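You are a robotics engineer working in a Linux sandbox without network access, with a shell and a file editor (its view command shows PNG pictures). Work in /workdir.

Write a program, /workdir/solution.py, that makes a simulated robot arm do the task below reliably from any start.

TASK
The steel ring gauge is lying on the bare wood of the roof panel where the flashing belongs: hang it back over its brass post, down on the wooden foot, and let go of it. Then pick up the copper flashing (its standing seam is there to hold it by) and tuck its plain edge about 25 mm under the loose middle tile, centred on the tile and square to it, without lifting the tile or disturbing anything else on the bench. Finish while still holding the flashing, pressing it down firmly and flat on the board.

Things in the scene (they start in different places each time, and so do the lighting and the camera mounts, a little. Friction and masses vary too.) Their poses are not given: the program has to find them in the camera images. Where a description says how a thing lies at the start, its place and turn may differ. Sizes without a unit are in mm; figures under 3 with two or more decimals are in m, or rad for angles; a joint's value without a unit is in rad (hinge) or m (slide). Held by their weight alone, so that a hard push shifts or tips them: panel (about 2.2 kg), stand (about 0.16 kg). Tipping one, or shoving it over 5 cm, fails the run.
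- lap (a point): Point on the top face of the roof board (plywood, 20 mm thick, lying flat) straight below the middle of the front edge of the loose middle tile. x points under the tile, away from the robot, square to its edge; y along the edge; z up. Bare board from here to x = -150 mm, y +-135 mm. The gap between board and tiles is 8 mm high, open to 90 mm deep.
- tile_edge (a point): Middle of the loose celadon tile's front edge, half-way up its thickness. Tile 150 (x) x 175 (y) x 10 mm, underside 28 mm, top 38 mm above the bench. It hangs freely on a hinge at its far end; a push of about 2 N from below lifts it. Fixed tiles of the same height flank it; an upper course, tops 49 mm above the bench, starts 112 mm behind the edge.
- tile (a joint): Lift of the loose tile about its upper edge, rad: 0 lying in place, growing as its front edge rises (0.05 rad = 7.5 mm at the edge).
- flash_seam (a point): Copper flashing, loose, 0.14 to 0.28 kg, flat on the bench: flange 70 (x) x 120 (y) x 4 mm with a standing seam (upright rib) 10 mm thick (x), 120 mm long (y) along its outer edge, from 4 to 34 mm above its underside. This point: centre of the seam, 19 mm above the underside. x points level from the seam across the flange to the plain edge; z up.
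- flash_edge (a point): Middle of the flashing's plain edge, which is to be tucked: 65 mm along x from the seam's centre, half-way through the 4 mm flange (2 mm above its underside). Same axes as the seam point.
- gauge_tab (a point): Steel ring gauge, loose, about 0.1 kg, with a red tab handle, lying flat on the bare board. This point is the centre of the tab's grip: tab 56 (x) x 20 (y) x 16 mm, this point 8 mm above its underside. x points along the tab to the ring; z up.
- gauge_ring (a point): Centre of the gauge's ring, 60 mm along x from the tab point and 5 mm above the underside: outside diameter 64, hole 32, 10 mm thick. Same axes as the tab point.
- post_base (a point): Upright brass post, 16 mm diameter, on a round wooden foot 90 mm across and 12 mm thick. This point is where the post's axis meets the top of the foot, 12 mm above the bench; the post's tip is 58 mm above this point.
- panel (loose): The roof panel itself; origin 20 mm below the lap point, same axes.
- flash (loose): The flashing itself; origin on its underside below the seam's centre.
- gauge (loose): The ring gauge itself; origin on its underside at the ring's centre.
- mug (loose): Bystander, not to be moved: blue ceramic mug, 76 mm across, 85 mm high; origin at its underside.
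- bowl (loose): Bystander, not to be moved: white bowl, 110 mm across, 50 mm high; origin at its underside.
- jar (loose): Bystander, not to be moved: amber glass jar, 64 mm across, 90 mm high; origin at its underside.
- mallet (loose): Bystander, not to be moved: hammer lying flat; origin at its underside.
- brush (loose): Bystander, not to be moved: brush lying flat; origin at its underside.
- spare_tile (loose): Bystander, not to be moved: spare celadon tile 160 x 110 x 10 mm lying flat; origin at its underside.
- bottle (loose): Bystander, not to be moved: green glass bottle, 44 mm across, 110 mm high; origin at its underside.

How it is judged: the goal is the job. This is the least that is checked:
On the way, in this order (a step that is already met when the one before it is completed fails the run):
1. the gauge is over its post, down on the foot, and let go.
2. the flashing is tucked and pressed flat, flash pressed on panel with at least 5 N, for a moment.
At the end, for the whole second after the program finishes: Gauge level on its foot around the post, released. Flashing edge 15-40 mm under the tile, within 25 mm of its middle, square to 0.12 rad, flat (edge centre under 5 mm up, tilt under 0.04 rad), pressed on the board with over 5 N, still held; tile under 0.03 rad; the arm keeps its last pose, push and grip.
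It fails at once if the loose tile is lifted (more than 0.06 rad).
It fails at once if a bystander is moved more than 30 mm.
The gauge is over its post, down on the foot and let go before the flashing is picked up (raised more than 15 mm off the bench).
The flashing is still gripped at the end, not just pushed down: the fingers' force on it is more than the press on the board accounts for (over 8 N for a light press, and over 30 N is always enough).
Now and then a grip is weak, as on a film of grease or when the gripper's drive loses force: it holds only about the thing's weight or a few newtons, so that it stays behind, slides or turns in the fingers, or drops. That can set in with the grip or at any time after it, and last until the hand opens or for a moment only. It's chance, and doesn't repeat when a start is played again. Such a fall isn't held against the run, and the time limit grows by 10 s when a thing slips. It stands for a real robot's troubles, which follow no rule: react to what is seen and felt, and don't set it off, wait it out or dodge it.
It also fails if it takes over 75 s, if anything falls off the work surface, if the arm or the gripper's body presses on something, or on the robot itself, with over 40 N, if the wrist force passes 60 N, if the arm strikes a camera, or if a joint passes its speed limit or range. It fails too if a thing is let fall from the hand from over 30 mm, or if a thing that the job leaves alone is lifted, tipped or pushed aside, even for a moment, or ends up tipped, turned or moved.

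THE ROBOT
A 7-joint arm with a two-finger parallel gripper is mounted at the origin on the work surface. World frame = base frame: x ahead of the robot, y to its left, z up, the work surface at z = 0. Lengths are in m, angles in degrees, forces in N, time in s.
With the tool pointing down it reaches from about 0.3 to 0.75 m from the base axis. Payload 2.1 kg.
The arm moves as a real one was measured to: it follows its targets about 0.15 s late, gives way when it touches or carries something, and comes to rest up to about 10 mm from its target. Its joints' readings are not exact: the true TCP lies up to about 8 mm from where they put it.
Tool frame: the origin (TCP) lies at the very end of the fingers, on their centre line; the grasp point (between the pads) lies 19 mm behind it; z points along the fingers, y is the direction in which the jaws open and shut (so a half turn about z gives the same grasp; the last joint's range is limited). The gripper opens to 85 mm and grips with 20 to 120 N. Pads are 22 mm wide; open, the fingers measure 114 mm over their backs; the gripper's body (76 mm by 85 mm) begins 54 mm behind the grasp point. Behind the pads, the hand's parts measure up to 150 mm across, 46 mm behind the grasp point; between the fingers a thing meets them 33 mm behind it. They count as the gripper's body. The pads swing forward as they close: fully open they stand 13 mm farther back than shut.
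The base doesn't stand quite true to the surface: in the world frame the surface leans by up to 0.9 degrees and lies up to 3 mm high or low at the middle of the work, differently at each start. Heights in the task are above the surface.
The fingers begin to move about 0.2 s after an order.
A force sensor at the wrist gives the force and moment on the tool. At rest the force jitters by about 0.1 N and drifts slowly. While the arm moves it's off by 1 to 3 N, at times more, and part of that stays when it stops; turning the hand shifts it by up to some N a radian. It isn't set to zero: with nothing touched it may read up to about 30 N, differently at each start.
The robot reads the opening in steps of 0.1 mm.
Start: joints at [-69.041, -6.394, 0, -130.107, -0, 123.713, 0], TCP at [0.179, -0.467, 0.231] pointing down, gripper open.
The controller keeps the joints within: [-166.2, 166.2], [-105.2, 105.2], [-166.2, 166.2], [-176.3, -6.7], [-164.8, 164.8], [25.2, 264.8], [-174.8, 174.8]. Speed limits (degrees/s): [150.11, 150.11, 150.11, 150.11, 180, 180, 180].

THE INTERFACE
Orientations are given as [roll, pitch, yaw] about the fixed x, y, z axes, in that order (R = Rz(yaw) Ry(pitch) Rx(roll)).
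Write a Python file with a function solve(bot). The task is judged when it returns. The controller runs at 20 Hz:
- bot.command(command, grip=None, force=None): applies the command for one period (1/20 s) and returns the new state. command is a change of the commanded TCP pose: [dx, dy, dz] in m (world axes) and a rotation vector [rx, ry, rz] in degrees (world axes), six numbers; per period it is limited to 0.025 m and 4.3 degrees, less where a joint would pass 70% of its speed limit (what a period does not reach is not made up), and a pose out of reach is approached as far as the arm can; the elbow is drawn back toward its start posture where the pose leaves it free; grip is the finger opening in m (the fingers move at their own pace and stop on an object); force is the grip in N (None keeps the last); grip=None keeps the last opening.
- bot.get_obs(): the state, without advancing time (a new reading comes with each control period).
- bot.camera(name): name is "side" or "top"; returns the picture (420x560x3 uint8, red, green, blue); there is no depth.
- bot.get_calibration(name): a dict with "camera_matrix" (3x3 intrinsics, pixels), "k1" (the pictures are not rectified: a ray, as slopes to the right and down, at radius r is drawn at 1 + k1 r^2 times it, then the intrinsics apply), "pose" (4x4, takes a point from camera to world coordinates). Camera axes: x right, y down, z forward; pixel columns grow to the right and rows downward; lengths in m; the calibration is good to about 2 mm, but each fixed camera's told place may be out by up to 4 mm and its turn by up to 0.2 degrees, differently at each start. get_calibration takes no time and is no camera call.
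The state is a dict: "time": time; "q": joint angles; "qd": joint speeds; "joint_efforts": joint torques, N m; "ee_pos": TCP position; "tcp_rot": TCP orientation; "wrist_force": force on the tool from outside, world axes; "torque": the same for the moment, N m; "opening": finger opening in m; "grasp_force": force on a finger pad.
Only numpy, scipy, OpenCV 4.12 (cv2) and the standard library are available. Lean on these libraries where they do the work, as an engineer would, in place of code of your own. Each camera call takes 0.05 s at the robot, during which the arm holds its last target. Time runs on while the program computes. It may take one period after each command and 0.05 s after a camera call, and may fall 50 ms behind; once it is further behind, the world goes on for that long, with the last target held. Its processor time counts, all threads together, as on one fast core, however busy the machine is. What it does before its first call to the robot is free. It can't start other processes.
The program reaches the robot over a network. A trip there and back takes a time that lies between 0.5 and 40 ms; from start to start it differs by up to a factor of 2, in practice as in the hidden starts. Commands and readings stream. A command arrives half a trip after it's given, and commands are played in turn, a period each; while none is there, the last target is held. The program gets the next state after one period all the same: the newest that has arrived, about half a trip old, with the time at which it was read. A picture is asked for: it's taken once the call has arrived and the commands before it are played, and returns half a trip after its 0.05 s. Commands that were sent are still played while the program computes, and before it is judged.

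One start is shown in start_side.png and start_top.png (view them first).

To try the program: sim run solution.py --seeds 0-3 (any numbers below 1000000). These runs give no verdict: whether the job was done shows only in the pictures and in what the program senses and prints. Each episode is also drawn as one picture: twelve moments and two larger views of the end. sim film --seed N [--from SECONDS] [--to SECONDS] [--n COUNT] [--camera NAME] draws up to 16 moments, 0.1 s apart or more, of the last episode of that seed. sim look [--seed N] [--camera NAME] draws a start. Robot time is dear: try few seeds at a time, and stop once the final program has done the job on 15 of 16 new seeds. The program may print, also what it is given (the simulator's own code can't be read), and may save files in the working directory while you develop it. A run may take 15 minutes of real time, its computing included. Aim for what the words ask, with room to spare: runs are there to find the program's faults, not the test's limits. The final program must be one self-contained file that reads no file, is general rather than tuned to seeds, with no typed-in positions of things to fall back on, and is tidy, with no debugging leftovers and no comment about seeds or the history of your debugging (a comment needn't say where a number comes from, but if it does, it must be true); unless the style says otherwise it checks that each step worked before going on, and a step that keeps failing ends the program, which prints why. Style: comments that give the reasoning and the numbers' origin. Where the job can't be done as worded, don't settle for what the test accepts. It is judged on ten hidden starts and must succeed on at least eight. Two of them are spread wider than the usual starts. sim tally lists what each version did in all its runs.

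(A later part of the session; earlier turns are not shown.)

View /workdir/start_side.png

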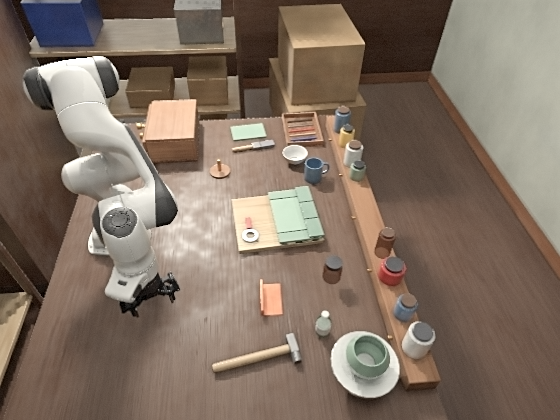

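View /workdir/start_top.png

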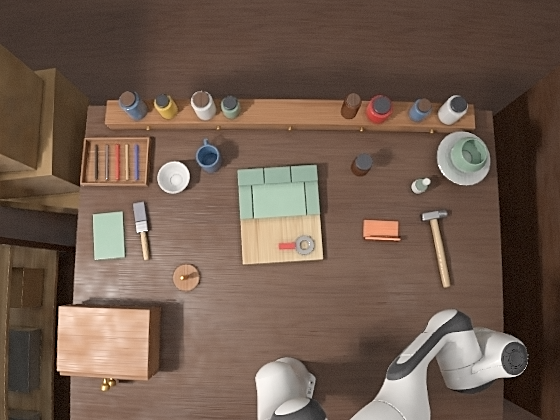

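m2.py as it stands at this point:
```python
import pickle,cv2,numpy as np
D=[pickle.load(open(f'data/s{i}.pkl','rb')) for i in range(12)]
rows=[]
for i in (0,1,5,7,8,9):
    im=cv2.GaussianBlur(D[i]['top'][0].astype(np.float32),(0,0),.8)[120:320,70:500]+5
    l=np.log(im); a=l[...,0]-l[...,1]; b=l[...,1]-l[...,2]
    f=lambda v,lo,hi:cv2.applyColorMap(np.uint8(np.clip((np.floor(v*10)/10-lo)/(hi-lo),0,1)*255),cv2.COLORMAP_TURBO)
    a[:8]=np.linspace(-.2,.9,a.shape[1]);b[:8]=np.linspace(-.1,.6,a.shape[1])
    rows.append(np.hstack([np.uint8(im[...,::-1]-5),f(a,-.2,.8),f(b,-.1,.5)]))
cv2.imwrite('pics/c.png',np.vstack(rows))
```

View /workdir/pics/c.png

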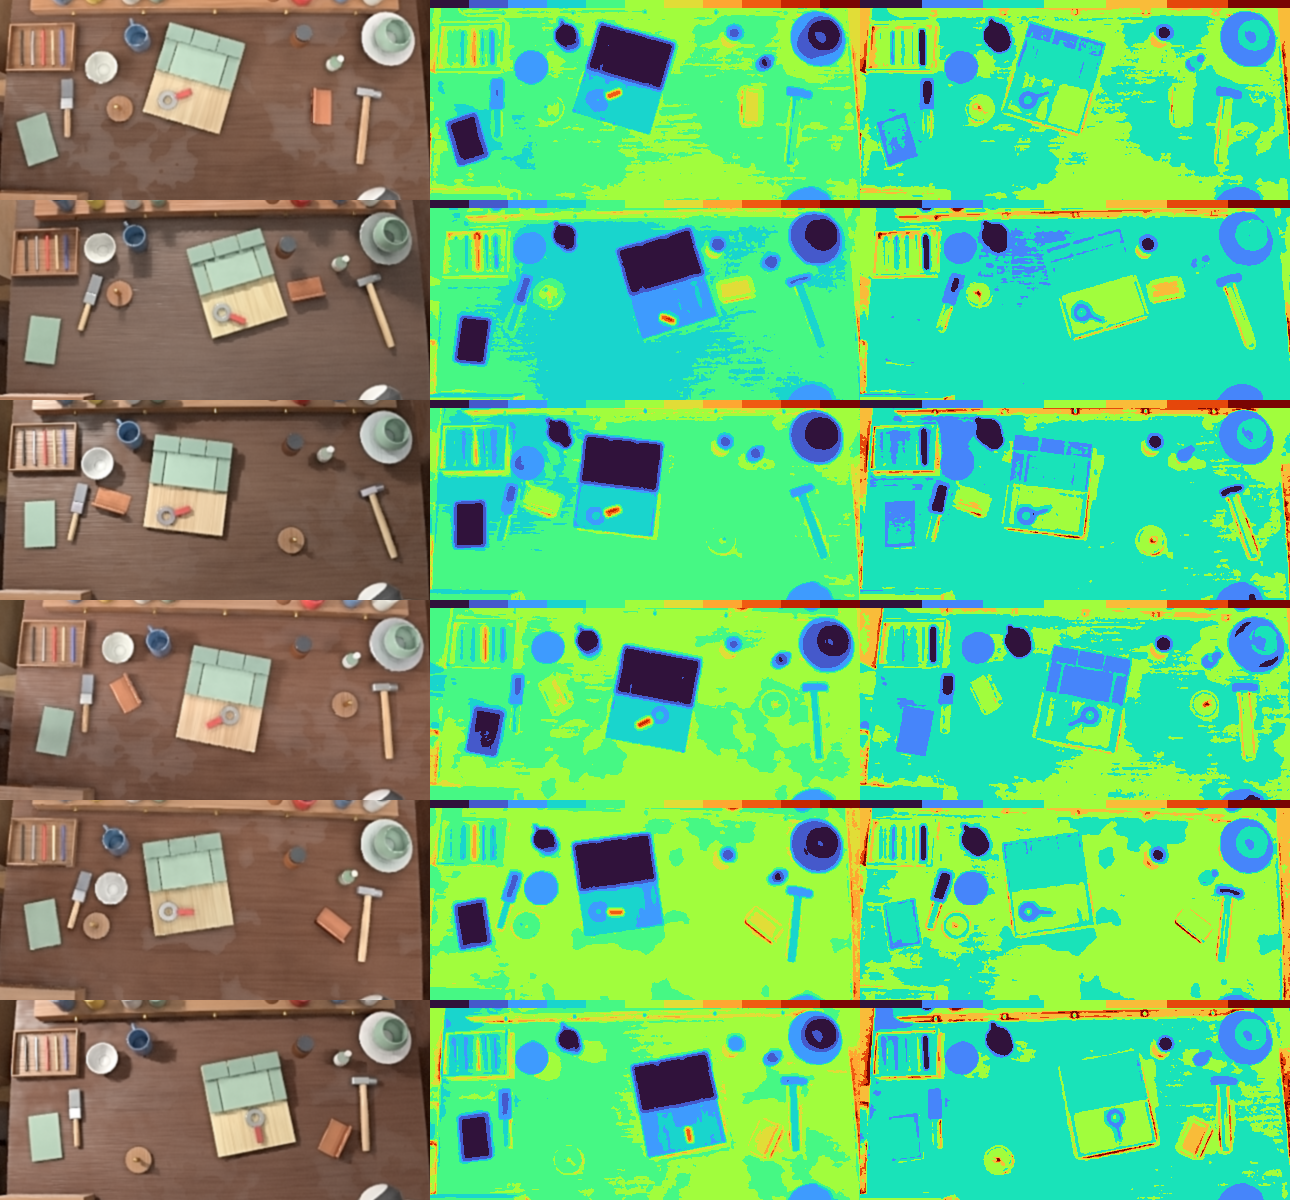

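```bash
cd /workdir; cat > vis.py <<'E'
import itertools

import cv2
import numpy as np
from scipy import ndimage
from scipy.spatial.transform import Rotation

cv2.setNumThreads(1)  # processor time is charged for all threads together

MM = 1e-3
UP = np.array([0.0, 0.0, 1.0])

# Heights above the bench, from the task's description.
BOARD_TOP = 20 * MM
TILE_TOP = 38 * MM
COURSE_TOP = 49 * MM
FOOT_TOP = 12 * MM
POST_TIP = 70 * MM


class Failure(Exception):
    """The job cannot go on."""


def wrap(angle):
    return (angle + np.pi) % (2 * np.pi) - np.pi


def rotation(pose):
    """Rotation matrix of a pose [x, y, z, yaw, pitch, roll] (m, rad), or of many."""
    return Rotation.from_euler("ZYX", np.asarray(pose)[..., 3:]).as_matrix()


def level_pose(position, yaw):
    return np.array([*position, yaw, 0.0, 0.0])


def to_world(pose, points):
    return np.asarray(points) @ rotation(pose).T + pose[:3]


def to_local(pose, points):
    return (np.asarray(points) - pose[:3]) @ rotation(pose)


# ---------------------------------------------------------------- shapes
# Sizes are given in mm. edges() returns points about 4 mm (one pixel) apart
# and the edge's direction at each.

def segment(a, b, spacing=4 * MM):
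    a, b = np.asarray(a, float), np.asarray(b, float)
    length = np.linalg.norm(b - a)
    count = max(1, round(length / spacing))
    along = (np.arange(count)[:, None] + 0.5) / count
    return np.hstack([a + along * (b - a), np.tile((b - a) / length, (count, 1))])


class Box:
    def __init__(self, x, y, z):
        self.limits = np.array([x, y, z]) * MM

    def contains(self, points):
        return np.all((points > self.limits[:, 0]) & (points < self.limits[:, 1]), axis=-1)

    def edges(self, eye):
        corners = np.array(list(itertools.product(*self.limits)))
        return np.vstack([segment(a, b) for a, b in itertools.combinations(corners, 2)
                          if np.count_nonzero(a != b) == 1])


class Tube:
    """Upright cylinder about the z axis, with or without a bore."""

    def __init__(self, diameter, z, bore=0):
        self.outer, self.inner = diameter / 2 * MM, bore / 2 * MM
        self.z = np.array(z) * MM

    def contains(self, points):
        radius, z = np.hypot(points[..., 0], points[..., 1]), points[..., 2]
        return (radius < self.outer) & (radius >= self.inner) & (z > self.z[0]) & (z < self.z[1])

    def edges(self, eye):
        parts = []
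        for radius, z in itertools.product((self.outer, self.inner), self.z):
            a = np.linspace(0, 2 * np.pi, round(2 * np.pi * radius / (4 * MM)), endpoint=False)
            c, s = np.cos(a), np.sin(a)
            parts.append(np.column_stack([radius * c, radius * s, z + 0 * a, -s, c, 0 * a]))
        flank = np.array([-eye[1], eye[0]]) * self.outer / np.hypot(*eye[:2])
        parts += [segment([*p, self.z[0]], [*p, self.z[1]]) for p in (flank, -flank)]
        return np.vstack(parts)


# Each thing in its own frame, origin on its underside, as the task describes it.
# The panel's far end (x = 170 mm) is not stated and was read off the pictures.
PANEL = [Box((-150, 170), (-135, 135), (0, 20)), Box((0, 150), (-135, 135), (28, 38)),
         Box((112, 170), (-135, 135), (39, 49))]
GAUGE = [Tube(64, (0, 10), bore=32), Box((-88, -32), (-10, 10), (0, 16))]
STAND = [Tube(90, (0, 12)), Tube(16, (12, 70))]
FLASHING = [Box((-5, 65), (-60, 60), (0, 4)), Box((-5, 5), (-60, 60), (4, 34))]


# ---------------------------------------------------------------- vision

def sample(image, pixels):
    """Bilinear values of an image at an (n, m, 2) array of pixel positions."""
    return cv2.remap(image, pixels.astype(np.float32), None, cv2.INTER_LINEAR)


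class View:
    """One picture with its calibration; `shift` corrects the camera's told place."""

    def __init__(self, image, calibration, shift):
        self.image = np.asarray(image, np.float32)
        self.matrix = np.asarray(calibration["camera_matrix"])
        self.k1 = calibration["k1"]
        pose = np.asarray(calibration["pose"])
        self.axes, self.eye = pose[:3, :3], pose[:3, 3] + shift
        self._gradients = {}

    def project(self, points):
        ray = (points - self.eye) @ self.axes
        slope = ray[..., :2] / ray[..., 2:]
        slope *= 1 + self.k1 * (slope[..., :1] ** 2 + slope[..., 1:] ** 2)
        return slope * self.matrix.diagonal()[:2] + self.matrix[:2, 2]

    def gradients(self, blur):
        if blur not in self._gradients:
            smooth = cv2.GaussianBlur(self.image, (0, 0), blur)
            self._gradients[blur] = [cv2.Scharr(smooth, -1, *d, scale=1 / 32) for d in ((1, 0), (0, 1))]
        return self._gradients[blur]

    def visible_edges(self, shape, pose, hiders=()):
        """The edge points that neither the shape itself nor `hiders` (same frame) cover."""
        eye = to_local(pose, self.eye)
        edges = np.vstack([solid.edges(eye) for solid in shape])
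        sight = np.geomspace(1 * MM, 250 * MM, 30)[:, None] * eye / np.linalg.norm(eye)
        rays = edges[:, None, :3] + sight
        hidden = np.any([solid.contains(rays).any(axis=1) for solid in [*shape, *hiders]], axis=0)
        return edges[~hidden]

    def support(self, edges, poses, blur):
        """For each pose, how well the picture shows these edges, from 0 to 1.

        Only the change of colour across an edge counts, not the colours, so light
        and glare matter little. Change along the edge counts against it, and the
        response saturates, so that one bright foreign edge cannot outvote the rest.
        """
        turn = rotation(poses).transpose(0, 2, 1)
        points = edges[:, :3] @ turn + poses[:, None, :3]
        pixels = self.project(points)
        tangent = (self.project(points + MM * edges[:, 3:] @ turn) - pixels).astype(np.float32)
        length = np.hypot(tangent[..., 0], tangent[..., 1]) + 1e-9
        tx, ty = (tangent[..., i:i + 1] / length[..., None] for i in (0, 1))
        gx, gy = (sample(g, pixels) for g in self.gradients(blur))
        across, along = (np.sqrt(np.einsum("ijk,ijk->ij", g, g))
                         for g in (gx * ty - gy * tx, gx * tx + gy * ty))
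        response = np.maximum(across - along, 0)
        return (length * response / (response + 30)).sum(axis=1) / length.sum(axis=1)


def refine(views, shape, pose, free, hiders=(), coarse=True):
    """Hill-climb the `free` pose components, coarse to fine; returns pose and support."""
    size = max(np.linalg.norm(solid.edges(UP + 1)[:, :2], axis=1).max() for solid in shape)
    moves = np.zeros((3 ** len(free), 6))
    moves[:, free] = list(itertools.product((0, -1, 1), repeat=len(free)))
    moves = moves[np.count_nonzero(moves, axis=1) <= 2]
    moves[:, 3:] /= size  # a step turns the rim about as far as it would shift it
    stages = [(1.2, 3 * MM)] if coarse else []
    for blur, step in stages + [(0.5, 1.5 * MM), (0.5, 0.5 * MM)]:
        edges = [view.visible_edges(shape, pose, hiders) for view in views]
        for _ in range(8):
            poses = pose + step * moves
            scores = np.mean([v.support(e, poses, blur) for v, e in zip(views, edges)], axis=0)
            best = scores.argmax()
            pose = poses[best]
            if best == 0:
                break
    return pose, scores[best]


def pose_grid(pose, **spans):
    """Every combination of the offsets given for x, y, z, yaw, pitch and roll."""
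    offsets = [spans.get(name, [0.0]) for name in ("x", "y", "z", "yaw", "pitch", "roll")]
    return pose + np.array(list(itertools.product(*offsets)))


# The bench as a map of 4 mm cells. Things are sought a little beyond the arm's
# stated reach of 0.3 to 0.75 m.
CELL = 4 * MM
MAP_XY = np.stack(np.meshgrid(np.arange(0.1, 0.95, CELL), np.arange(-0.7, 0.7, CELL), indexing="ij"), axis=-1)
IN_REACH = np.abs(np.linalg.norm(MAP_XY, axis=-1) - 0.53) < 0.28


def bench_map(top, height):
    """The top picture redrawn on the level plane at this height, as red, green, blue."""
    points = np.dstack([MAP_XY, np.full(MAP_XY.shape[:2], height)])
    return cv2.split(sample(top.image, top.project(points)))


def blobs(feature, width, count, allowed):
    """Places where a patch of this width stands out most from its surroundings."""
    n = round(width / CELL) | 1
    contrast = cv2.GaussianBlur(cv2.blur(feature, (n, n)) - cv2.blur(feature, (2 * n + 1,) * 2), (0, 0), 1.5)
    peaks = np.argwhere((contrast == cv2.dilate(contrast, np.ones((n, n)))) & allowed)
    strength = contrast[tuple(peaks.T)]
    return [(MAP_XY[tuple(peaks[i])], strength[i]) for i in np.argsort(-strength)[:count]]


def ground_height(panel, xy):
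    """Height of what a thing would lie on at xy: bench, board or tiles."""
    x, y, _ = to_local(panel, [*xy, 0.0]) / MM
    if abs(y) > 135 or not -150 < x < 170:
        return 0.0
    return BOARD_TOP if x < 0 else TILE_TOP if x < 112 else COURSE_TOP


def find_panel(top):
    """The tiles are the largest green patch; their long sides lie along the panel's y."""
    red, green, blue = bench_map(top, TILE_TOP)
    mask = ndimage.binary_opening(ndimage.binary_closing((green > 1.03 * red) & (green > blue)), iterations=3)
    labels, count = ndimage.label(mask)
    if count == 0:
        raise Failure("the roof panel is not in sight")
    cells = MAP_XY[labels == 1 + np.bincount(labels.ravel())[1:].argmax()]
    centre, sides, angle = cv2.minAreaRect(cells.astype(np.float32))
    yaw = np.radians(angle if sides[0] < sides[1] else angle + 90)
    if np.dot([np.cos(yaw), np.sin(yaw)], centre) < 0:  # x points away from the robot
        yaw = wrap(yaw + np.pi)
    origin = to_world(level_pose([*centre, 0.0], yaw), [-85 * MM, 0, 0])
    return refine([top], PANEL, level_pose(origin, yaw), [0, 1, 3])


def search(view, shape, pose, reach, hiders=(), **spans):
    """The best pose on a 3 mm grid within `reach` of this one in x and y."""
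    offsets = np.arange(-reach, reach + MM, 3 * MM)
    poses = pose_grid(pose, x=offsets, y=offsets, **spans)
    edges = view.visible_edges(shape, pose, hiders)
    edges = edges[::1 + len(edges) // 100]
    return poses[view.support(edges, poses, 1.2).argmax()]


def best_fit(views, shape, guesses, free, keep):
    """Screen rough guesses in the top view and refine the `keep` best in both views."""
    top = views[0]
    poses = [search(top, shape, guess, 9 * MM) for guess in guesses]
    poses.sort(key=lambda p: -top.support(top.visible_edges(shape, p), p[None], 1.2)[0])
    fits = [refine(views, shape, pose, free) for pose in poses[:keep]]
    return max(fits, key=lambda fit: fit[1])


def find_stand(views, panel):
    """The foot has the bench's hue, only lighter, so its shape has to pick it out."""
    red, _, blue = bench_map(views[0], FOOT_TOP)
    places = [xy for xy, _ in blobs(red - blue, 70 * MM, 12, IN_REACH) if not ground_height(panel, xy)]
    guesses = [search(views[0], STAND, level_pose([*xy, 0.0], 0.0), 18 * MM) for xy in places]
    return best_fit(views, STAND, guesses, [0, 1, 2], keep=3)


def long_axis(feature, xy, radius):
    """Centre and direction of the patch of high `feature` around xy."""
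    distance = np.linalg.norm(MAP_XY - xy, axis=-1)
    near = distance < radius
    level = (np.median(feature[distance < radius / 6]) + np.median(feature[near])) / 2
    labels, _ = ndimage.label(ndimage.binary_closing(near & (feature >= level)))
    cells = MAP_XY[labels == 1 + np.bincount(labels.ravel())[1:].argmax()]
    centre = cells.mean(axis=0)
    direction = np.linalg.svd(cells - centre, full_matrices=False)[2][0]
    return centre, np.arctan2(direction[1], direction[0])


def find_gauge(views, panel):
    """The red tab gives place and line; the edges tell at which end the ring is."""
    red, green, blue = bench_map(views[0], BOARD_TOP + 8 * MM)
    redness = red - green - 1.5 * np.abs(green - blue)  # near zero for wood and copper
    found = blobs(redness, 20 * MM, 3, IN_REACH)
    guesses = []
    for xy, strength in found:
        if strength > 0.5 * found[0][1]:
            centre, yaw = long_axis(redness, xy, 50 * MM)
            for turn in np.radians([-10, 0, 10, 170, 180, 190]):
                tab = level_pose([*centre, ground_height(panel, centre)], wrap(yaw + turn))
                guesses.append(level_pose(to_world(tab, [60 * MM, 0, 0]), tab[3]))
    return best_fit(views, GAUGE, guesses, [0, 1, 2, 3], keep=2)


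def find_flashing(views, panel):
    """Copper gives place and line; the edges tell on which long side the seam stands."""
    red, green, _ = bench_map(views[0], 12 * MM)
    copper = red - 1.15 * green  # near zero for the board, low for the darker woods
    found = blobs(copper, 60 * MM, 3, IN_REACH)
    fits = []
    for xy, strength in found:
        if strength > 0.5 * found[0][1]:
            centre, yaw = long_axis(copper, xy, 100 * MM)
            for side in (-90, 90):
                middles = [level_pose([*centre, ground_height(panel, centre)], wrap(yaw + turn))
                           for turn in np.radians([side - 7, side, side + 7])]
                guesses = [level_pose(to_world(m, [-30 * MM, 0, 0]), m[3]) for m in middles]
                fits.append(best_fit(views, FLASHING, guesses, [0, 1, 2, 3], keep=2))
    DBG.append([round(float(f[1]),3) for f in fits]+[round(float(s)) for _,s in found])
    return max(fits, key=lambda fit: fit[1])
DBG=[]
E
cat > tv.py <<'E'
import pickle,time,sys,glob
from vis import *
np.set_printoptions(precision=1,suppress=True,linewidth=200)
def f(p): return str(np.r_[p[:3]*1000,np.degrees(p[3])])
def crop(v,shape,p,r=28,k=4,hiders=()):
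    e=v.visible_edges(shape,p,hiders); px=v.project(to_world(p,e[:,:3])); c=np.round(px.mean(0)).astype(int)
    im=cv2.getRectSubPix(np.uint8(v.image),(2*r+1,2*r+1),tuple(map(float,c)))
    im=cv2.resize(im,None,fx=k,fy=k,interpolation=cv2.INTER_CUBIC)[...,::-1].copy()
    for q in (px-c+r+.5)*k-.5:
        x,y=np.round(q).astype(int)
        if 0<=x<im.shape[1] and 0<=y<im.shape[0]: im[y,x]=(255,0,0) if shape is PANEL or shape is GAUGE else (0,255,0)
    return im
if __name__=='__main__':
  rows=[];pr=[]
  for i in range(int(sys.argv[1]),int(sys.argv[2])):
    d=pickle.load(open(f'data/s{i}.pkl','rb')); t=time.process_time()
    V=[View(*d[n],np.zeros(3)) for n in('top','side')]
    p,s=find_panel(V[0]); p2,s2=refine([V[1]],PANEL,search(V[1],PANEL,p,21*MM),[0,1,3])
    m=(p+p2)/2; V[0].eye=V[0].eye+(m-p)[:3]; V[1].eye=V[1].eye+(m-p2)[:3]
    t1=time.process_time()
    st,ss=find_stand(V,m); g,gs=find_gauge(V,m); fl,fs=find_flashing(V,m)
    print(i,'P',f(m),f(p2-p),'%.2f %.2f'%(s,s2),'S',f(st),'%.2f'%ss,'G',f(g),'%.2f'%gs,'F',f(fl),DBG[-1],'t %.2f %.2f'%(t1-t,time.process_time()-t))
    rows.append(np.hstack([crop(v,sh,q,24) for sh,q in((STAND,st),(GAUGE,g),(FLASHING,fl)) for v in V]))
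    pr.append(np.hstack([crop(v,PANEL,m,64,5) for v in V]))
  for j in range(0,len(rows),6): cv2.imwrite(f'pics/fit{j//6}.png',np.vstack(rows[j:j+6]))
  cv2.imwrite('pics/panel.png',np.vstack(pr[:2]))
E
OPENBLAS_NUM_THREADS=1 python3 tv.py 0 12
```

View /workdir/pics/panel.png

View /workdir/pics/fit0.png

```text
0 P [609.1  78.8   0.  -16.5] [-6.5  6.   0.   0.7] 0.59 0.47 S [514.  335.   -2.5   0. ] 0.52 G [541.7 168.6  16.5 108.9] 0.42 F [755.7 188.6 -10.   75.1] [0.15, 0.217, 0.227, 0.213, 0.253, 0.346, 35, 21, 20] t 0.09 0.70
1 P [593.3 -65.7   0.   15.4] [ 3.  -9.5  0.   0. ] 0.65 0.52 S [576.  349.   -6.5   0. ] 0.52 G [500.5  -8.3  16.   66.9] 0.33 F [ 549.  -311.8   -1.     9.3] [0.202, 0.185, 0.399, 0.535, 0.236, 0.143, 29, 19, 18] t 0.08 0.62
2 P [570.5  -9.3   0.  -13.6] [0.5 3.5 0.  1.2] 0.57 0.48 S [ 510.5 -240.5   -2.5    0. ] 0.54 G [523.5  42.2  17.  -49.4] 0.34 F [594.7 306.3  -3.  115.9] [0.209, 0.262, 0.373, 0.542, 0.374, 0.542, 23, 17, 17] t 0.08 0.61
3 P [545.9  16.3   0.    2.5] [ 0.   5.5  0.  -0.7] 0.56 0.36 S [560. 330.  -1.   0.] 0.44 G [456.3  75.8   4.   65.5] 0.39 F [451.1  18.9  20.5 145.7] [0.213, 0.197, 0.185, 0.208, 0.116, 0.203, 21, 18, 14] t 0.07 0.76
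4 P [589.5 -75.8   0.  -14.2] [2.  4.5 0.  0.8] 0.54 0.42 S [ 532.5 -422.5    1.     0. ] 0.48 G [524.1 -30.6  20.5  95.2] 0.40 F [558.4 456.1  -7.5 -77.2] [0.204, 0.164, 0.475, 0.359, 0.475, 0.359, 30, 19, 18] t 0.07 0.66
5 P [577.3 100.5   0.   -7.2] [-2.   4.5  0.   0.8] 0.65 0.48 S [ 393.  -250.5   -7.     0. ] 0.53 G [481.2 177.7  16.5 105.3] 0.37 F [509.  376.1   2.  -16.6] [0.245, 0.185, 0.462, 0.398, 0.462, 0.398, 29, 19, 18] t 0.07 0.60
6 P [580.   38.5   0.   -4.1] [3.  8.  0.  0.3] 0.52 0.40 S [540.  286.   -3.5   0. ] 0.54 G [484.8  69.1  16.  -92.7] 0.36 F [ 453.5 -181.3    1.  -109.2] [0.368, 0.318, 0.533, 0.43, 0.533, 0.43, 23, 17, 15] t 0.07 0.58
7 P [535.8   2.1   0.   -8.9] [-1.5  8.   0.   0.8] 0.57 0.48 S [ 537.  -420.5   -7.5    0. ] 0.49 G [487.6 -19.9  18.5 -60.9] 0.40 F [616.  134.7  -9.   80.9] [0.206, 0.166, 0.211, 0.336, 0.265, 0.17, 28, 18, 16] t 0.06 0.77
8 P [584.   88.1   0.    9.9] [-3.  -3.5  0.   0.1] 0.58 0.39 S [442.5 400.5   0.5   0. ] 0.53 G [496.1 153.1  20.   88.7] 0.47 F [628.1 241.7 -10.   99.9] [0.193, 0.18, 0.26, 0.383, 0.222, 0.34, 27, 20, 20] t 0.07 0.72
9 P [ 519.6 -101.7    0.     9.7] [-9.5  4.5  0.  -0.1] 0.65 0.49 S [345.5 281.   -1.5   0. ] 0.53 G [ 478.3 -119.8   18.5   12.9] 0.43 F [454.5 478.9  17.   94.4] [0.307, 0.358, 0.149, 0.291, 0.381, 0.444, 23, 17, 15] t 0.07 0.67
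10 P [ 541.3 -104.7    0.   -12.2] [0.5 9.  0.  0.4] 0.54 0.42 S [449.5 408.5   5.5   0. ] 0.49 G [ 470.3 -165.9   16.5  -49.8] 0.37 F [ 609.5 -335.6   -5.  -135.9] [0.2, 0.185, 0.23, 0.196, 0.525, 0.38, 22, 17, 15] t 0.07 0.68
11 P [493.6  44.    0.  -15.6] [2.  6.  0.  0.8] 0.56 0.38 S [629.  288.   -7.5   0. ] 0.49 G [426.5 142.4  16.   91. ] 0.41 F [ 432.3 -376.5   -6.   -17.2] [0.221, 0.156, 0.289, 0.327, 0.493, 0.43, 25, 24, 17] t 0.07 0.62
```

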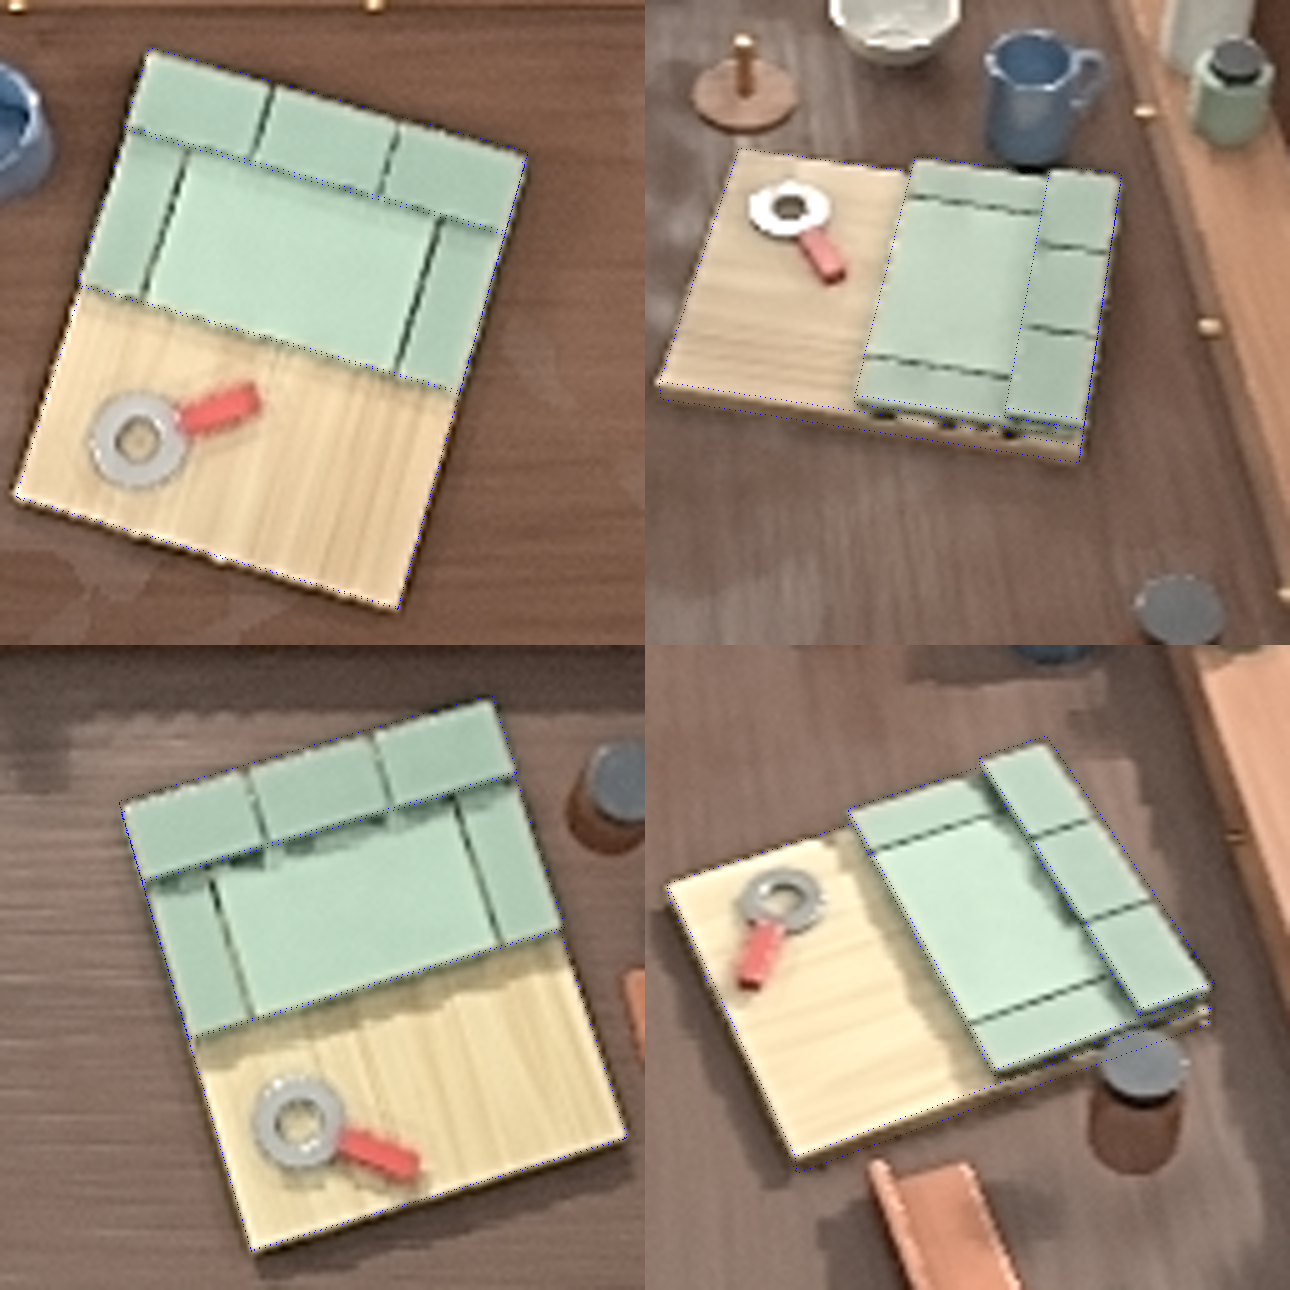

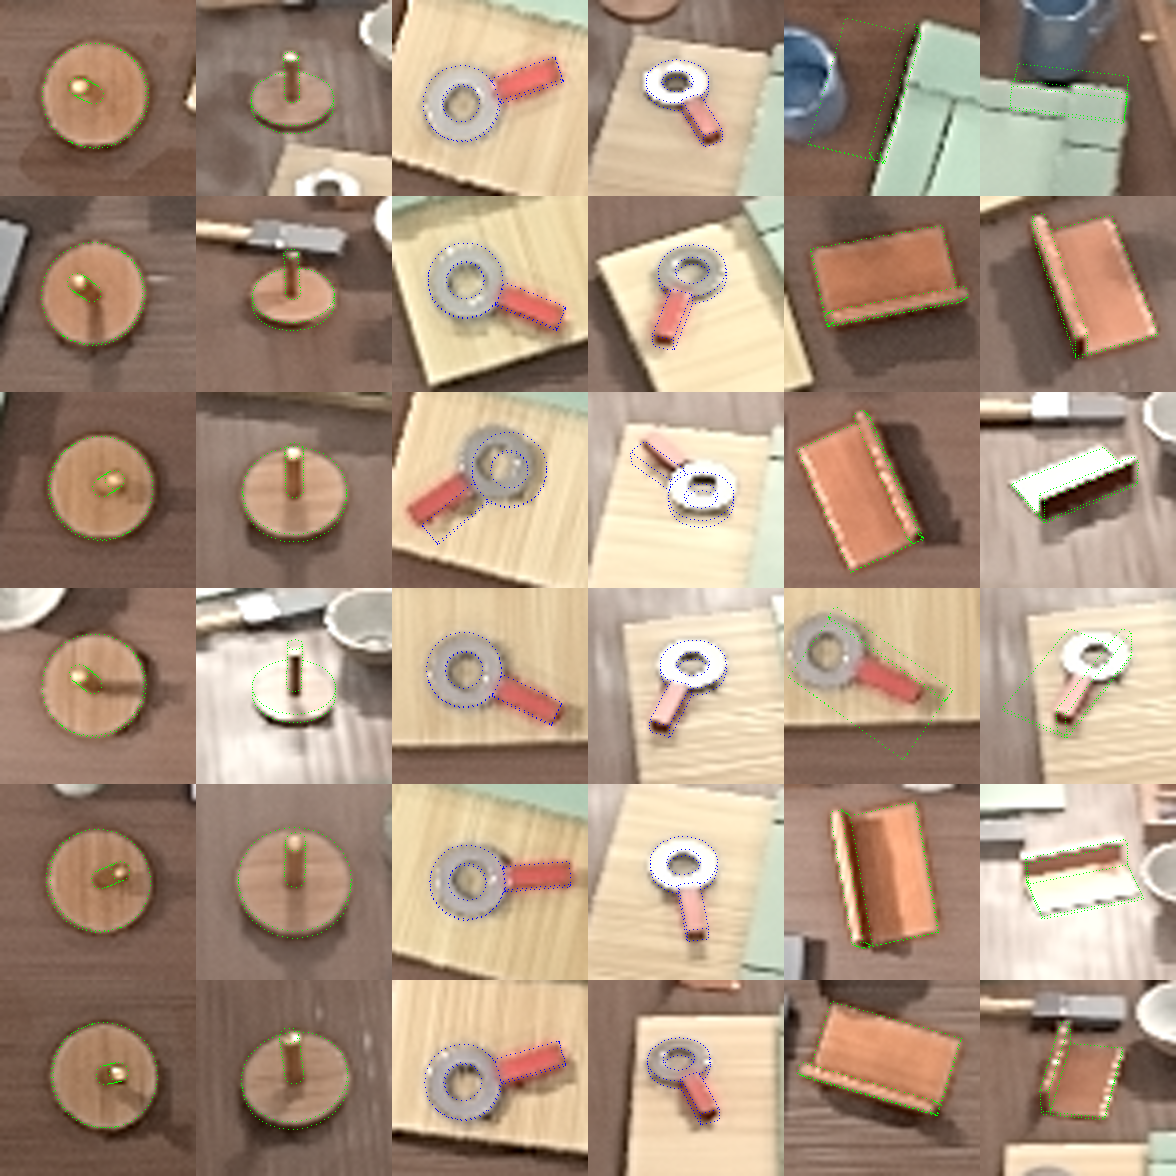

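```bash
cd /workdir; python3 - <<'E'
s=open('vis.py').read()
head=s[:s.index('# ---------------------------------------------------------------- shapes')]
head=head.replace("from scipy.spatial.transform","from scipy.spatial import ConvexHull\nfrom scipy.spatial.transform")
body='''# ---------------------------------------------------------------- shapes

class Prism:
    """An upright extrusion, sizes in mm: outline anticlockwise, then any hole clockwise."""

    def __init__(self, loops, z):
        self.height = z[1] * MM
        self.tops = [np.column_stack([loop, np.full(len(loop), z[1])]) * MM for loop in loops]
        starts = np.vstack(self.tops)
        ends = np.vstack([np.roll(top, -1, axis=0) for top in self.tops])
        drop = (z[1] - z[0]) * MM * UP
        self.walls = np.stack([starts, ends, ends - drop, starts - drop], axis=1)
        self.normals = np.cross(ends - starts, UP)
        # The top rim as points about a pixel (4 mm) apart, each with its direction.
        rim = []
        for start, span in zip(starts, ends - starts):
            length = np.linalg.norm(span)
            count = max(1, round(length / (4 * MM)))
            rim += [[*(start + (i + 0.5) / count * span), *(span / length)] for i in range(count)]
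        self.rim = np.array(rim)


def box(x, y, z):
    return Prism([[(x[0], y[0]), (x[1], y[0]), (x[1], y[1]), (x[0], y[1])]], z)


def circle(diameter):
    angles = np.linspace(0, 2 * np.pi, 8 + diameter // 5, endpoint=False)
    return diameter / 2 * np.column_stack([np.cos(angles), np.sin(angles)])


# Each thing in its own frame as the task describes it, lowest part first. The panel's
# far end is not stated there and was measured in the pictures.
PANEL = [box((-150, 170), (-135, 135), (0, 20)), box((0, 150), (-135, 135), (28, 38)),
         box((112, 170), (-135, 135), (39, 49))]
GAUGE = [Prism([circle(64), circle(32)[::-1]], (0, 10)), box((-88, -32), (-10, 10), (0, 16))]
STAND = [Prism([circle(90)], (0, 12)), Prism([circle(16)], (12, 70))]
FLASHING = [box((-5, 65), (-60, 60), (0, 4)), box((-5, 5), (-60, 60), (4, 34))]


# ---------------------------------------------------------------- fitting shapes to pictures

X, Y, Z, YAW, PITCH, ROLL = range(6)


def sample(image, pixels):
    """Bilinear values of an image at an (n, m, 2) array of pixel positions."""
    return cv2.remap(image, pixels.astype(np.float32), None, cv2.INTER_LINEAR)


class View:
    """One picture with its calibration; `shift` corrects the camera's told place."""

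    def __init__(self, image, calibration, shift):
        self.image = np.asarray(image, np.float32)
        self.matrix = np.asarray(calibration["camera_matrix"])
        self.k1 = calibration["k1"]
        pose = np.asarray(calibration["pose"])
        self.axes, self.eye = pose[:3, :3], pose[:3, 3] + shift
        self.usable = np.ones(self.image.shape[:2], np.float32)
        smooth = cv2.GaussianBlur(self.image, (0, 0), 0.9)
        self.gradients = [cv2.Scharr(smooth, -1, *d, scale=1 / 32) for d in ((1, 0), (0, 1))]

    def project(self, points):
        ray = (points - self.eye) @ self.axes
        slope = ray[..., :2] / ray[..., 2:]
        slope *= 1 + self.k1 * (slope[..., :1] ** 2 + slope[..., 1:] ** 2)
        return slope * self.matrix.diagonal()[:2] + self.matrix[:2, 2]

    def silhouette(self, prism, pose):
        return ConvexHull(self.project(to_world(pose, prism.walls[:, 1:3].reshape(-1, 3))))

    def ignore(self, shape, pose):
        """Leave out of all fits the pixels that this shape covers."""
        for prism in shape:
            hull = self.silhouette(prism, pose)
            for layer in (self.usable, *self.gradients):
                cv2.fillConvexPoly(layer, np.int32(np.round(hull.points[hull.vertices])), (0, 0, 0))

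    def visible_rims(self, shape, pose):
        """Rim points that no taller part of the shape covers."""
        rims = shape[0].rim
        for prism in shape[1:]:
            sides = self.silhouette(prism, pose).equations
            depth = self.project(to_world(pose, rims[:, :3])) @ sides[:, :2].T + sides[:, 2]
            rims = np.vstack([rims[depth.max(axis=1) > -0.3], prism.rim])
        return rims

    def support(self, shape, poses):
        """For each of some similar poses, how well the picture shows the rims (0 to 1).

        Only the change of colour across a rim counts, not the colours, so light and
        glare matter little. Change along the rim counts against it, and the response
        saturates, so that one bright foreign edge cannot outvote the rest.
        """
        rims = self.visible_rims(shape, poses[len(poses) // 2])
        rims = rims[::1 + len(rims) // 120]
        turn = rotation(poses).transpose(0, 2, 1)
        points = rims[:, :3] @ turn + poses[:, None, :3]
        pixels = self.project(points)
        tangent = (self.project(points + MM * rims[:, 3:] @ turn) - pixels).astype(np.float32)
        length = np.hypot(tangent[..., 0], tangent[..., 1]) + 1e-9
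        tx, ty = (tangent[..., i:i + 1] / length[..., None] for i in (0, 1))
        gx, gy = (sample(g, pixels) for g in self.gradients)
        across, along = (np.sqrt(np.einsum("ijk,ijk->ij", g, g))
                         for g in (gx * ty - gy * tx, gx * tx + gy * ty))
        response = np.maximum(across - along, 0)
        return (length * response / (response + 20)).sum(axis=1) / length.sum(axis=1)


class Patch:
    """The pixels around a thing, to be compared with drawings of it."""

    FINE = 5  # drawn at this many times the resolution, for each pixel's share of each face

    def __init__(self, view, shape, pose):
        self.view, self.shape = view, shape
        pixels = np.vstack([view.silhouette(prism, pose).points for prism in shape])
        size = np.array(view.usable.shape[::-1])
        self.corner = np.clip(pixels.min(axis=0).astype(int) - 5, 0, size - 1)
        (x0, y0), (x1, y1) = self.corner, np.clip(pixels.max(axis=0).astype(int) + 7, 1, size)
        self.size = (y1 - y0, x1 - x0)
        image, usable = view.image[y0:y1, x0:x1], view.usable[y0:y1, x0:x1]
        # Only pixels within three of a border between faces say anything about the pose.
        faces = self.draw(pose)[self.FINE // 2::self.FINE, self.FINE // 2::self.FINE]
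        border = cv2.morphologyEx(faces, cv2.MORPH_GRADIENT, cv2.getStructuringElement(cv2.MORPH_ELLIPSE, (7, 7)))
        self.rows, self.columns = np.nonzero(border * usable)
        self.seen = image[self.rows, self.columns]
        # What lies behind the thing is filled in from the pixels around it.
        clear = (usable * (cv2.dilate(faces, np.ones((3, 3))) == 0))[..., None] + np.float32(1e-9)
        spread = cv2.GaussianBlur(np.dstack([image * clear, clear]), (17, 17), 1.5)
        self.behind = (spread[..., :3] / spread[..., 3:])[self.rows, self.columns]

    def draw(self, pose):
        """Number the faces: 0 for none, then per prism four wall directions and the top."""
        canvas = np.zeros(np.multiply(self.size, self.FINE), np.uint8)
        turn = rotation(pose)
        eye = (self.view.eye - pose[:3]) @ turn

        def on_canvas(points):
            pixels = self.view.project(points @ turn.T + pose[:3])
            return np.int32(np.round((pixels - self.corner + 0.5) * self.FINE - 0.5))

        for i, prism in enumerate(self.shape):  # seen from above, taller parts cover lower ones
            facing = ((eye - prism.walls[:, 0]) * prism.normals).sum(axis=1) > 0
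            quarters = np.round(np.arctan2(prism.normals[:, 1], prism.normals[:, 0]) / (np.pi / 2)) % 4
            for wall, quarter in zip(on_canvas(prism.walls[facing]), quarters[facing]):
                cv2.fillConvexPoly(canvas, wall, 5 * i + 1 + int(quarter))
            cv2.fillPoly(canvas, [on_canvas(top) for top in prism.tops], 5 * i + 5)
        return canvas

    def residual(self, pose):
        """Picture minus drawing, each face painted in the flat colour that suits it best."""
        count, labels = len(self.rows), 5 * len(self.shape) + 1
        cells = self.draw(pose).reshape(self.size[0], self.FINE, self.size[1], self.FINE)
        index = cells[self.rows, :, self.columns] + labels * np.arange(count)[:, None, None]
        share = np.bincount(index.ravel(), minlength=count * labels).reshape(count, labels) / self.FINE ** 2
        wanted, faces = self.seen - share[:, :1] * self.behind, share[:, 1:]
        colours = np.linalg.solve(faces.T @ faces + 0.01 * np.eye(labels - 1), faces.T @ wanted)
        return wanted - faces @ np.clip(colours, 0, 255)


def polish(views, shape, pose, free):
    """Refine the `free` parts of a pose to a fraction of a pixel; returns pose and misfit.

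    Reweighted Gauss-Newton. The drawing changes in steps, so slopes are taken over a
    whole millimetre; a Cauchy weight discounts highlights, shadows and neighbours.
    """
    radius = max(np.linalg.norm(prism.rim[:, :2], axis=1).max() for prism in shape)
    nudges = np.diag([MM] * 3 + [MM / radius] * 3)[free]
    for _ in range(7):
        patches = [Patch(view, shape, pose) for view in views]
        here, *nudged = (np.vstack([patch.residual(p) for patch in patches])
                         for p in (pose, *(pose + nudges), *(pose - nudges)))
        misfit = (here ** 2).sum(axis=1, keepdims=True) / 50 ** 2
        weight = 1 / np.sqrt(1 + misfit)
        slopes = np.subtract(nudged[:len(free)], nudged[len(free):]) / 2 * weight
        step = np.linalg.lstsq(slopes.reshape(len(free), -1).T, -(here * weight).ravel(), rcond=None)[0]
        pose = pose + np.clip(1.5 * step, -3, 3) @ nudges  # noisy slopes make plain steps too short
        if np.abs(step).max() < 0.1:
            break
    return pose, np.log1p(misfit).mean()


def search(view, shape, pose, reach):
    """The best supported pose on a 3 mm grid within `reach` of this one, and its support."""
    offsets = np.arange(-reach, reach + MM, 3 * MM)
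    poses = pose + [(x, y, 0, 0, 0, 0) for x, y in itertools.product(offsets, repeat=2)]
    support = view.support(shape, poses)
    return poses[support.argmax()], support.max()


def best_guess(view, shape, guesses, reach):
    return max((search(view, shape, guess, reach) for guess in guesses), key=lambda found: found[1])


# ---------------------------------------------------------------- finding the things

'''
mid=s[s.index('# The bench as a map'):s.index('def search(')]
mid=mid.replace("    n = round(width / CELL) | 1\n","    n = round(width / CELL) | 1\n    feature = np.maximum(feature, np.median(feature[IN_REACH]))  # bare bench must not stand out\n")
mid=mid.replace("count, allowed)","count)").replace("& allowed","& IN_REACH")
mid=mid.replace("    return refine([top], PANEL, level_pose(origin, yaw), [0, 1, 3])","    guesses = [level_pose(origin, yaw + turn) for turn in np.radians([-3, -1.5, 0, 1.5, 3])]\n    return polish([top], PANEL, best_guess(top, PANEL, guesses, 12 * MM)[0], [X, Y, YAW])[0]")
la=s[s.index('def long_axis'):s.index('def find_gauge')]
tail='''def find_stand(views, panel):
    """The foot has the bench's hue, only lighter, so its shape has to pick it out."""
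    red, _, blue = bench_map(views[0], FOOT_TOP)
    poses = [search(views[0], STAND, level_pose([*xy, 0.0], 0.0), 21 * MM)
             for xy, _ in blobs(red - blue, 70 * MM, 12) if not ground_height(panel, xy)]
    support = [(top + search(views[1], STAND, pose, 6 * MM)[1]) / 2 for pose, top in poses]
    DBG.append(np.sort(support)[-2:]*100)
    return polish(views, STAND, poses[np.argmax(support)][0], [X, Y, Z])[0]


def find_gauge(views, panel):
    """The red tab gives place and line; the rims tell at which end the ring is."""
    red, green, blue = bench_map(views[0], BOARD_TOP + 12 * MM)
    redness = red - green - 1.5 * np.abs(green - blue)  # near zero for wood and copper
    found = blobs(redness, 20 * MM, 3)
    guesses = []
    for xy, strength in found:
        if strength > 0.5 * found[0][1]:
            centre, yaw = long_axis(redness, xy, 50 * MM)
            for turn in np.radians(np.add.outer([0, 180], [-10, -5, 0, 5, 10]).ravel()):
                tab = level_pose([*centre, ground_height(panel, centre)], wrap(yaw + turn))
                guesses.append(level_pose(to_world(tab, [60 * MM, 0, 0]), tab[YAW]))
    pose, support = best_guess(views[0], GAUGE, guesses, 6 * MM)
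    pose, misfit = polish(views, GAUGE, pose, [X, Y, Z, YAW])
    DBG.append(np.array([support,misfit])*100)
    return pose


def find_flashing(views, panel):
    """Copper gives place and line; the drawings tell on which long side the seam stands."""
    red, green, _ = bench_map(views[0], 12 * MM)
    copper = red - 1.15 * green  # near zero for the board, low for the darker woods
    found = blobs(copper, 60 * MM, 3)
    places = []
    for xy, strength in found:
        if strength > 0.5 * found[0][1]:
            centre, yaw = long_axis(copper, xy, 100 * MM)
            ways = []
            for side in (-90, 90):
                middles = [level_pose([*centre, ground_height(panel, centre)], wrap(yaw + turn))
                           for turn in np.radians(side + np.arange(-8, 9, 4))]
                guesses = [level_pose(to_world(m, [-30 * MM, 0, 0]), m[YAW]) for m in middles]
                ways.append(best_guess(views[0], FLASHING, guesses, 12 * MM))
            places.append(ways)
    ways = max(places, key=lambda ways: max(support for _, support in ways))
    fits = [polish(views, FLASHING, pose, [X, Y, Z, YAW]) for pose, _ in ways]
    DBG.append(np.array([w[1]*100 for w in ways]+[f[1]*100 for f in fits]+[s for _,s in found[:2]]))
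    return min(fits, key=lambda fit: fit[1])[0]
DBG=[]
'''
open('vis.py','w').write(head+body+mid+la+tail)
t=open('tv.py').read()
t=t.replace("v.visible_edges(shape,p,hiders)","v.visible_rims(shape,p)")
t=t.replace("p,s=find_panel(V[0]); p2,s2=refine([V[1]],PANEL,search(V[1],PANEL,p,21*MM),[0,1,3])","p=find_panel(V[0]); p2,s2=polish([V[1]],PANEL,search(V[1],PANEL,p,21*MM)[0],[0,1,3])")
t=t.replace("st,ss=","st=").replace("g,gs=","g=").replace("fl,fs=","fl=").replace("'%.2f %.2f'%(s,s2),","").replace("'%.2f'%ss","DBG[-3]").replace("'%.2f'%gs","DBG[-2]")
open('tv.py','w').write(t)
E
OPENBLAS_NUM_THREADS=1 python3 tv.py 0 12
```

View /workdir/pics/fit0.png

```text
0 P [607.1  77.2   0.  -16.8] [-5.4  0.9  0.   0.1] S [513.5 330.    4.1   0. ] [30.2 54.7] G [539.  163.7  22.1 110.7] [36.7 17.5] F [ 518.3 -333.3   -3.3  -93.5] [50.4 43.4 20.3 33.  18.8 18.5] t 0.09 0.34
1 P [591.2 -67.4   0.   15.4] [  3.9 -13.1   0.   -0.3] S [574.3 343.7   0.1   0. ] [23.3 58.7] G [498.9 -11.7  21.9  66.3] [34.6 21.5] F [ 547.3 -312.7   -0.4   10. ] [42.9 53.2 21.6 16.6 21.  18.1] t 0.08 0.31
2 P [570.4 -10.2   0.  -13.8] [-1.9  1.7  0.   0.3] S [ 510.3 -241.9   -3.3    0. ] [28.7 62.1] G [524.8  45.   27.1 -59.7] [40.  33.9] F [593.4 304.7   0.9 116.3] [47.9 57.5 59.2 24.4 17.3 17. ] t 0.10 0.35
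3 P [543.9  11.2   0.    3.1] [ 0.7 -4.2  0.   0.3] S [559.  323.4  -0.3   0. ] [24.6 46.9] G [454.2  69.6  16.8  65.7] [36.3 22.2] F [ 499.4 -200.6   -1.8 -103.2] [53.8 41.  25.6 38.6 16.2 13. ] t 0.10 0.35
4 P [589.1 -76.4   0.  -14.5] [ 1.1  4.1  0.  -0. ] S [ 531.4 -423.5   -1.2    0. ] [24.3 55. ] G [524.6 -33.4  18.7  94.9] [37.8 16.9] F [555.8 452.9   1.6 -77.4] [57.5 44.3 37.6 56.2 17.1 16.7] t 0.09 0.33
5 P [575.7  99.4   0.   -7.4] [0.7 1.3 0.  0.5] S [ 393.1 -251.6   -7.5    0. ] [32.7 61.6] G [479.5 174.6  21.8 105.9] [39.3 24.5] F [508.1 372.2   4.9 -16.6] [55.4 48.3 29.4 30.1 20.7 16.6] t 0.10 0.35
6 P [578.9  37.7   0.   -4.3] [ 4.5  5.1  0.  -0.4] S [538.6 282.5   1.1   0. ] [28.7 59.8] G [483.1  65.2  23.  -94. ] [33.3 22.5] F [ 453.9 -180.8    0.2 -109.4] [56.4 46.9 27.1 32.4 18.4 16.7] t 0.11 0.36
7 P [534.    0.6   0.   -9.2] [-2.1  3.2  0.   0.1] S [ 536.2 -421.1   -6.2    0. ] [26.3 56.7] G [486.1 -23.6  20.7 -64.1] [34.9 16.5] F [568.9 314.    3.1 121.2] [44.6 53.8 44.  20.3 19.6 13.7] t 0.06 0.30
8 P [581.7  86.4   0.    9.7] [-2.  -6.8  0.   0. ] S [442.5 399.3  -1.4   0. ] [23.7 63.9] G [495.6 151.1  20.4  89.4] [49.5 19.1] F [ 442.6 -403.     2.   -37. ] [42.9 50.6 25.  15.6 14.3 11. ] t 0.09 0.29
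9 P [ 517.6 -103.7    0.     9.6] [-10.4   2.4   0.   -0.1] S [345.5 278.4   1.3   0. ] [29.8 58. ] G [ 479.2 -124.4   21.     9.5] [35. 19.] F [ 389.  -427.     1.9   61.2] [39.7 61.2 44.2 17.5 12.6 11.7] t 0.07 0.31
10 P [ 541.4 -106.4    0.   -12.2] [-2.1  8.   0.  -0.1] S [448.6 405.7   8.1   0. ] [26.1 55.6] G [ 469.8 -167.2   20.   -50.4] [36.1 15.8] F [ 609.  -335.5   -3.9 -136.1] [55.5 44.7 20.6 31.9 15.6 15.2] t 0.11 0.36
11 P [494.5  42.1   0.  -15.8] [4.8 1.5 0.  0. ] S [626.4 283.5   1.3   0. ] [31.6 42.7] G [424.7 138.2  18.5  93.6] [42.2 18.8] F [ 430.8 -377.    -1.4  -17.2] [48.5 45.2 17.4 28.2 17.  16.7] t 0.11 0.35
```

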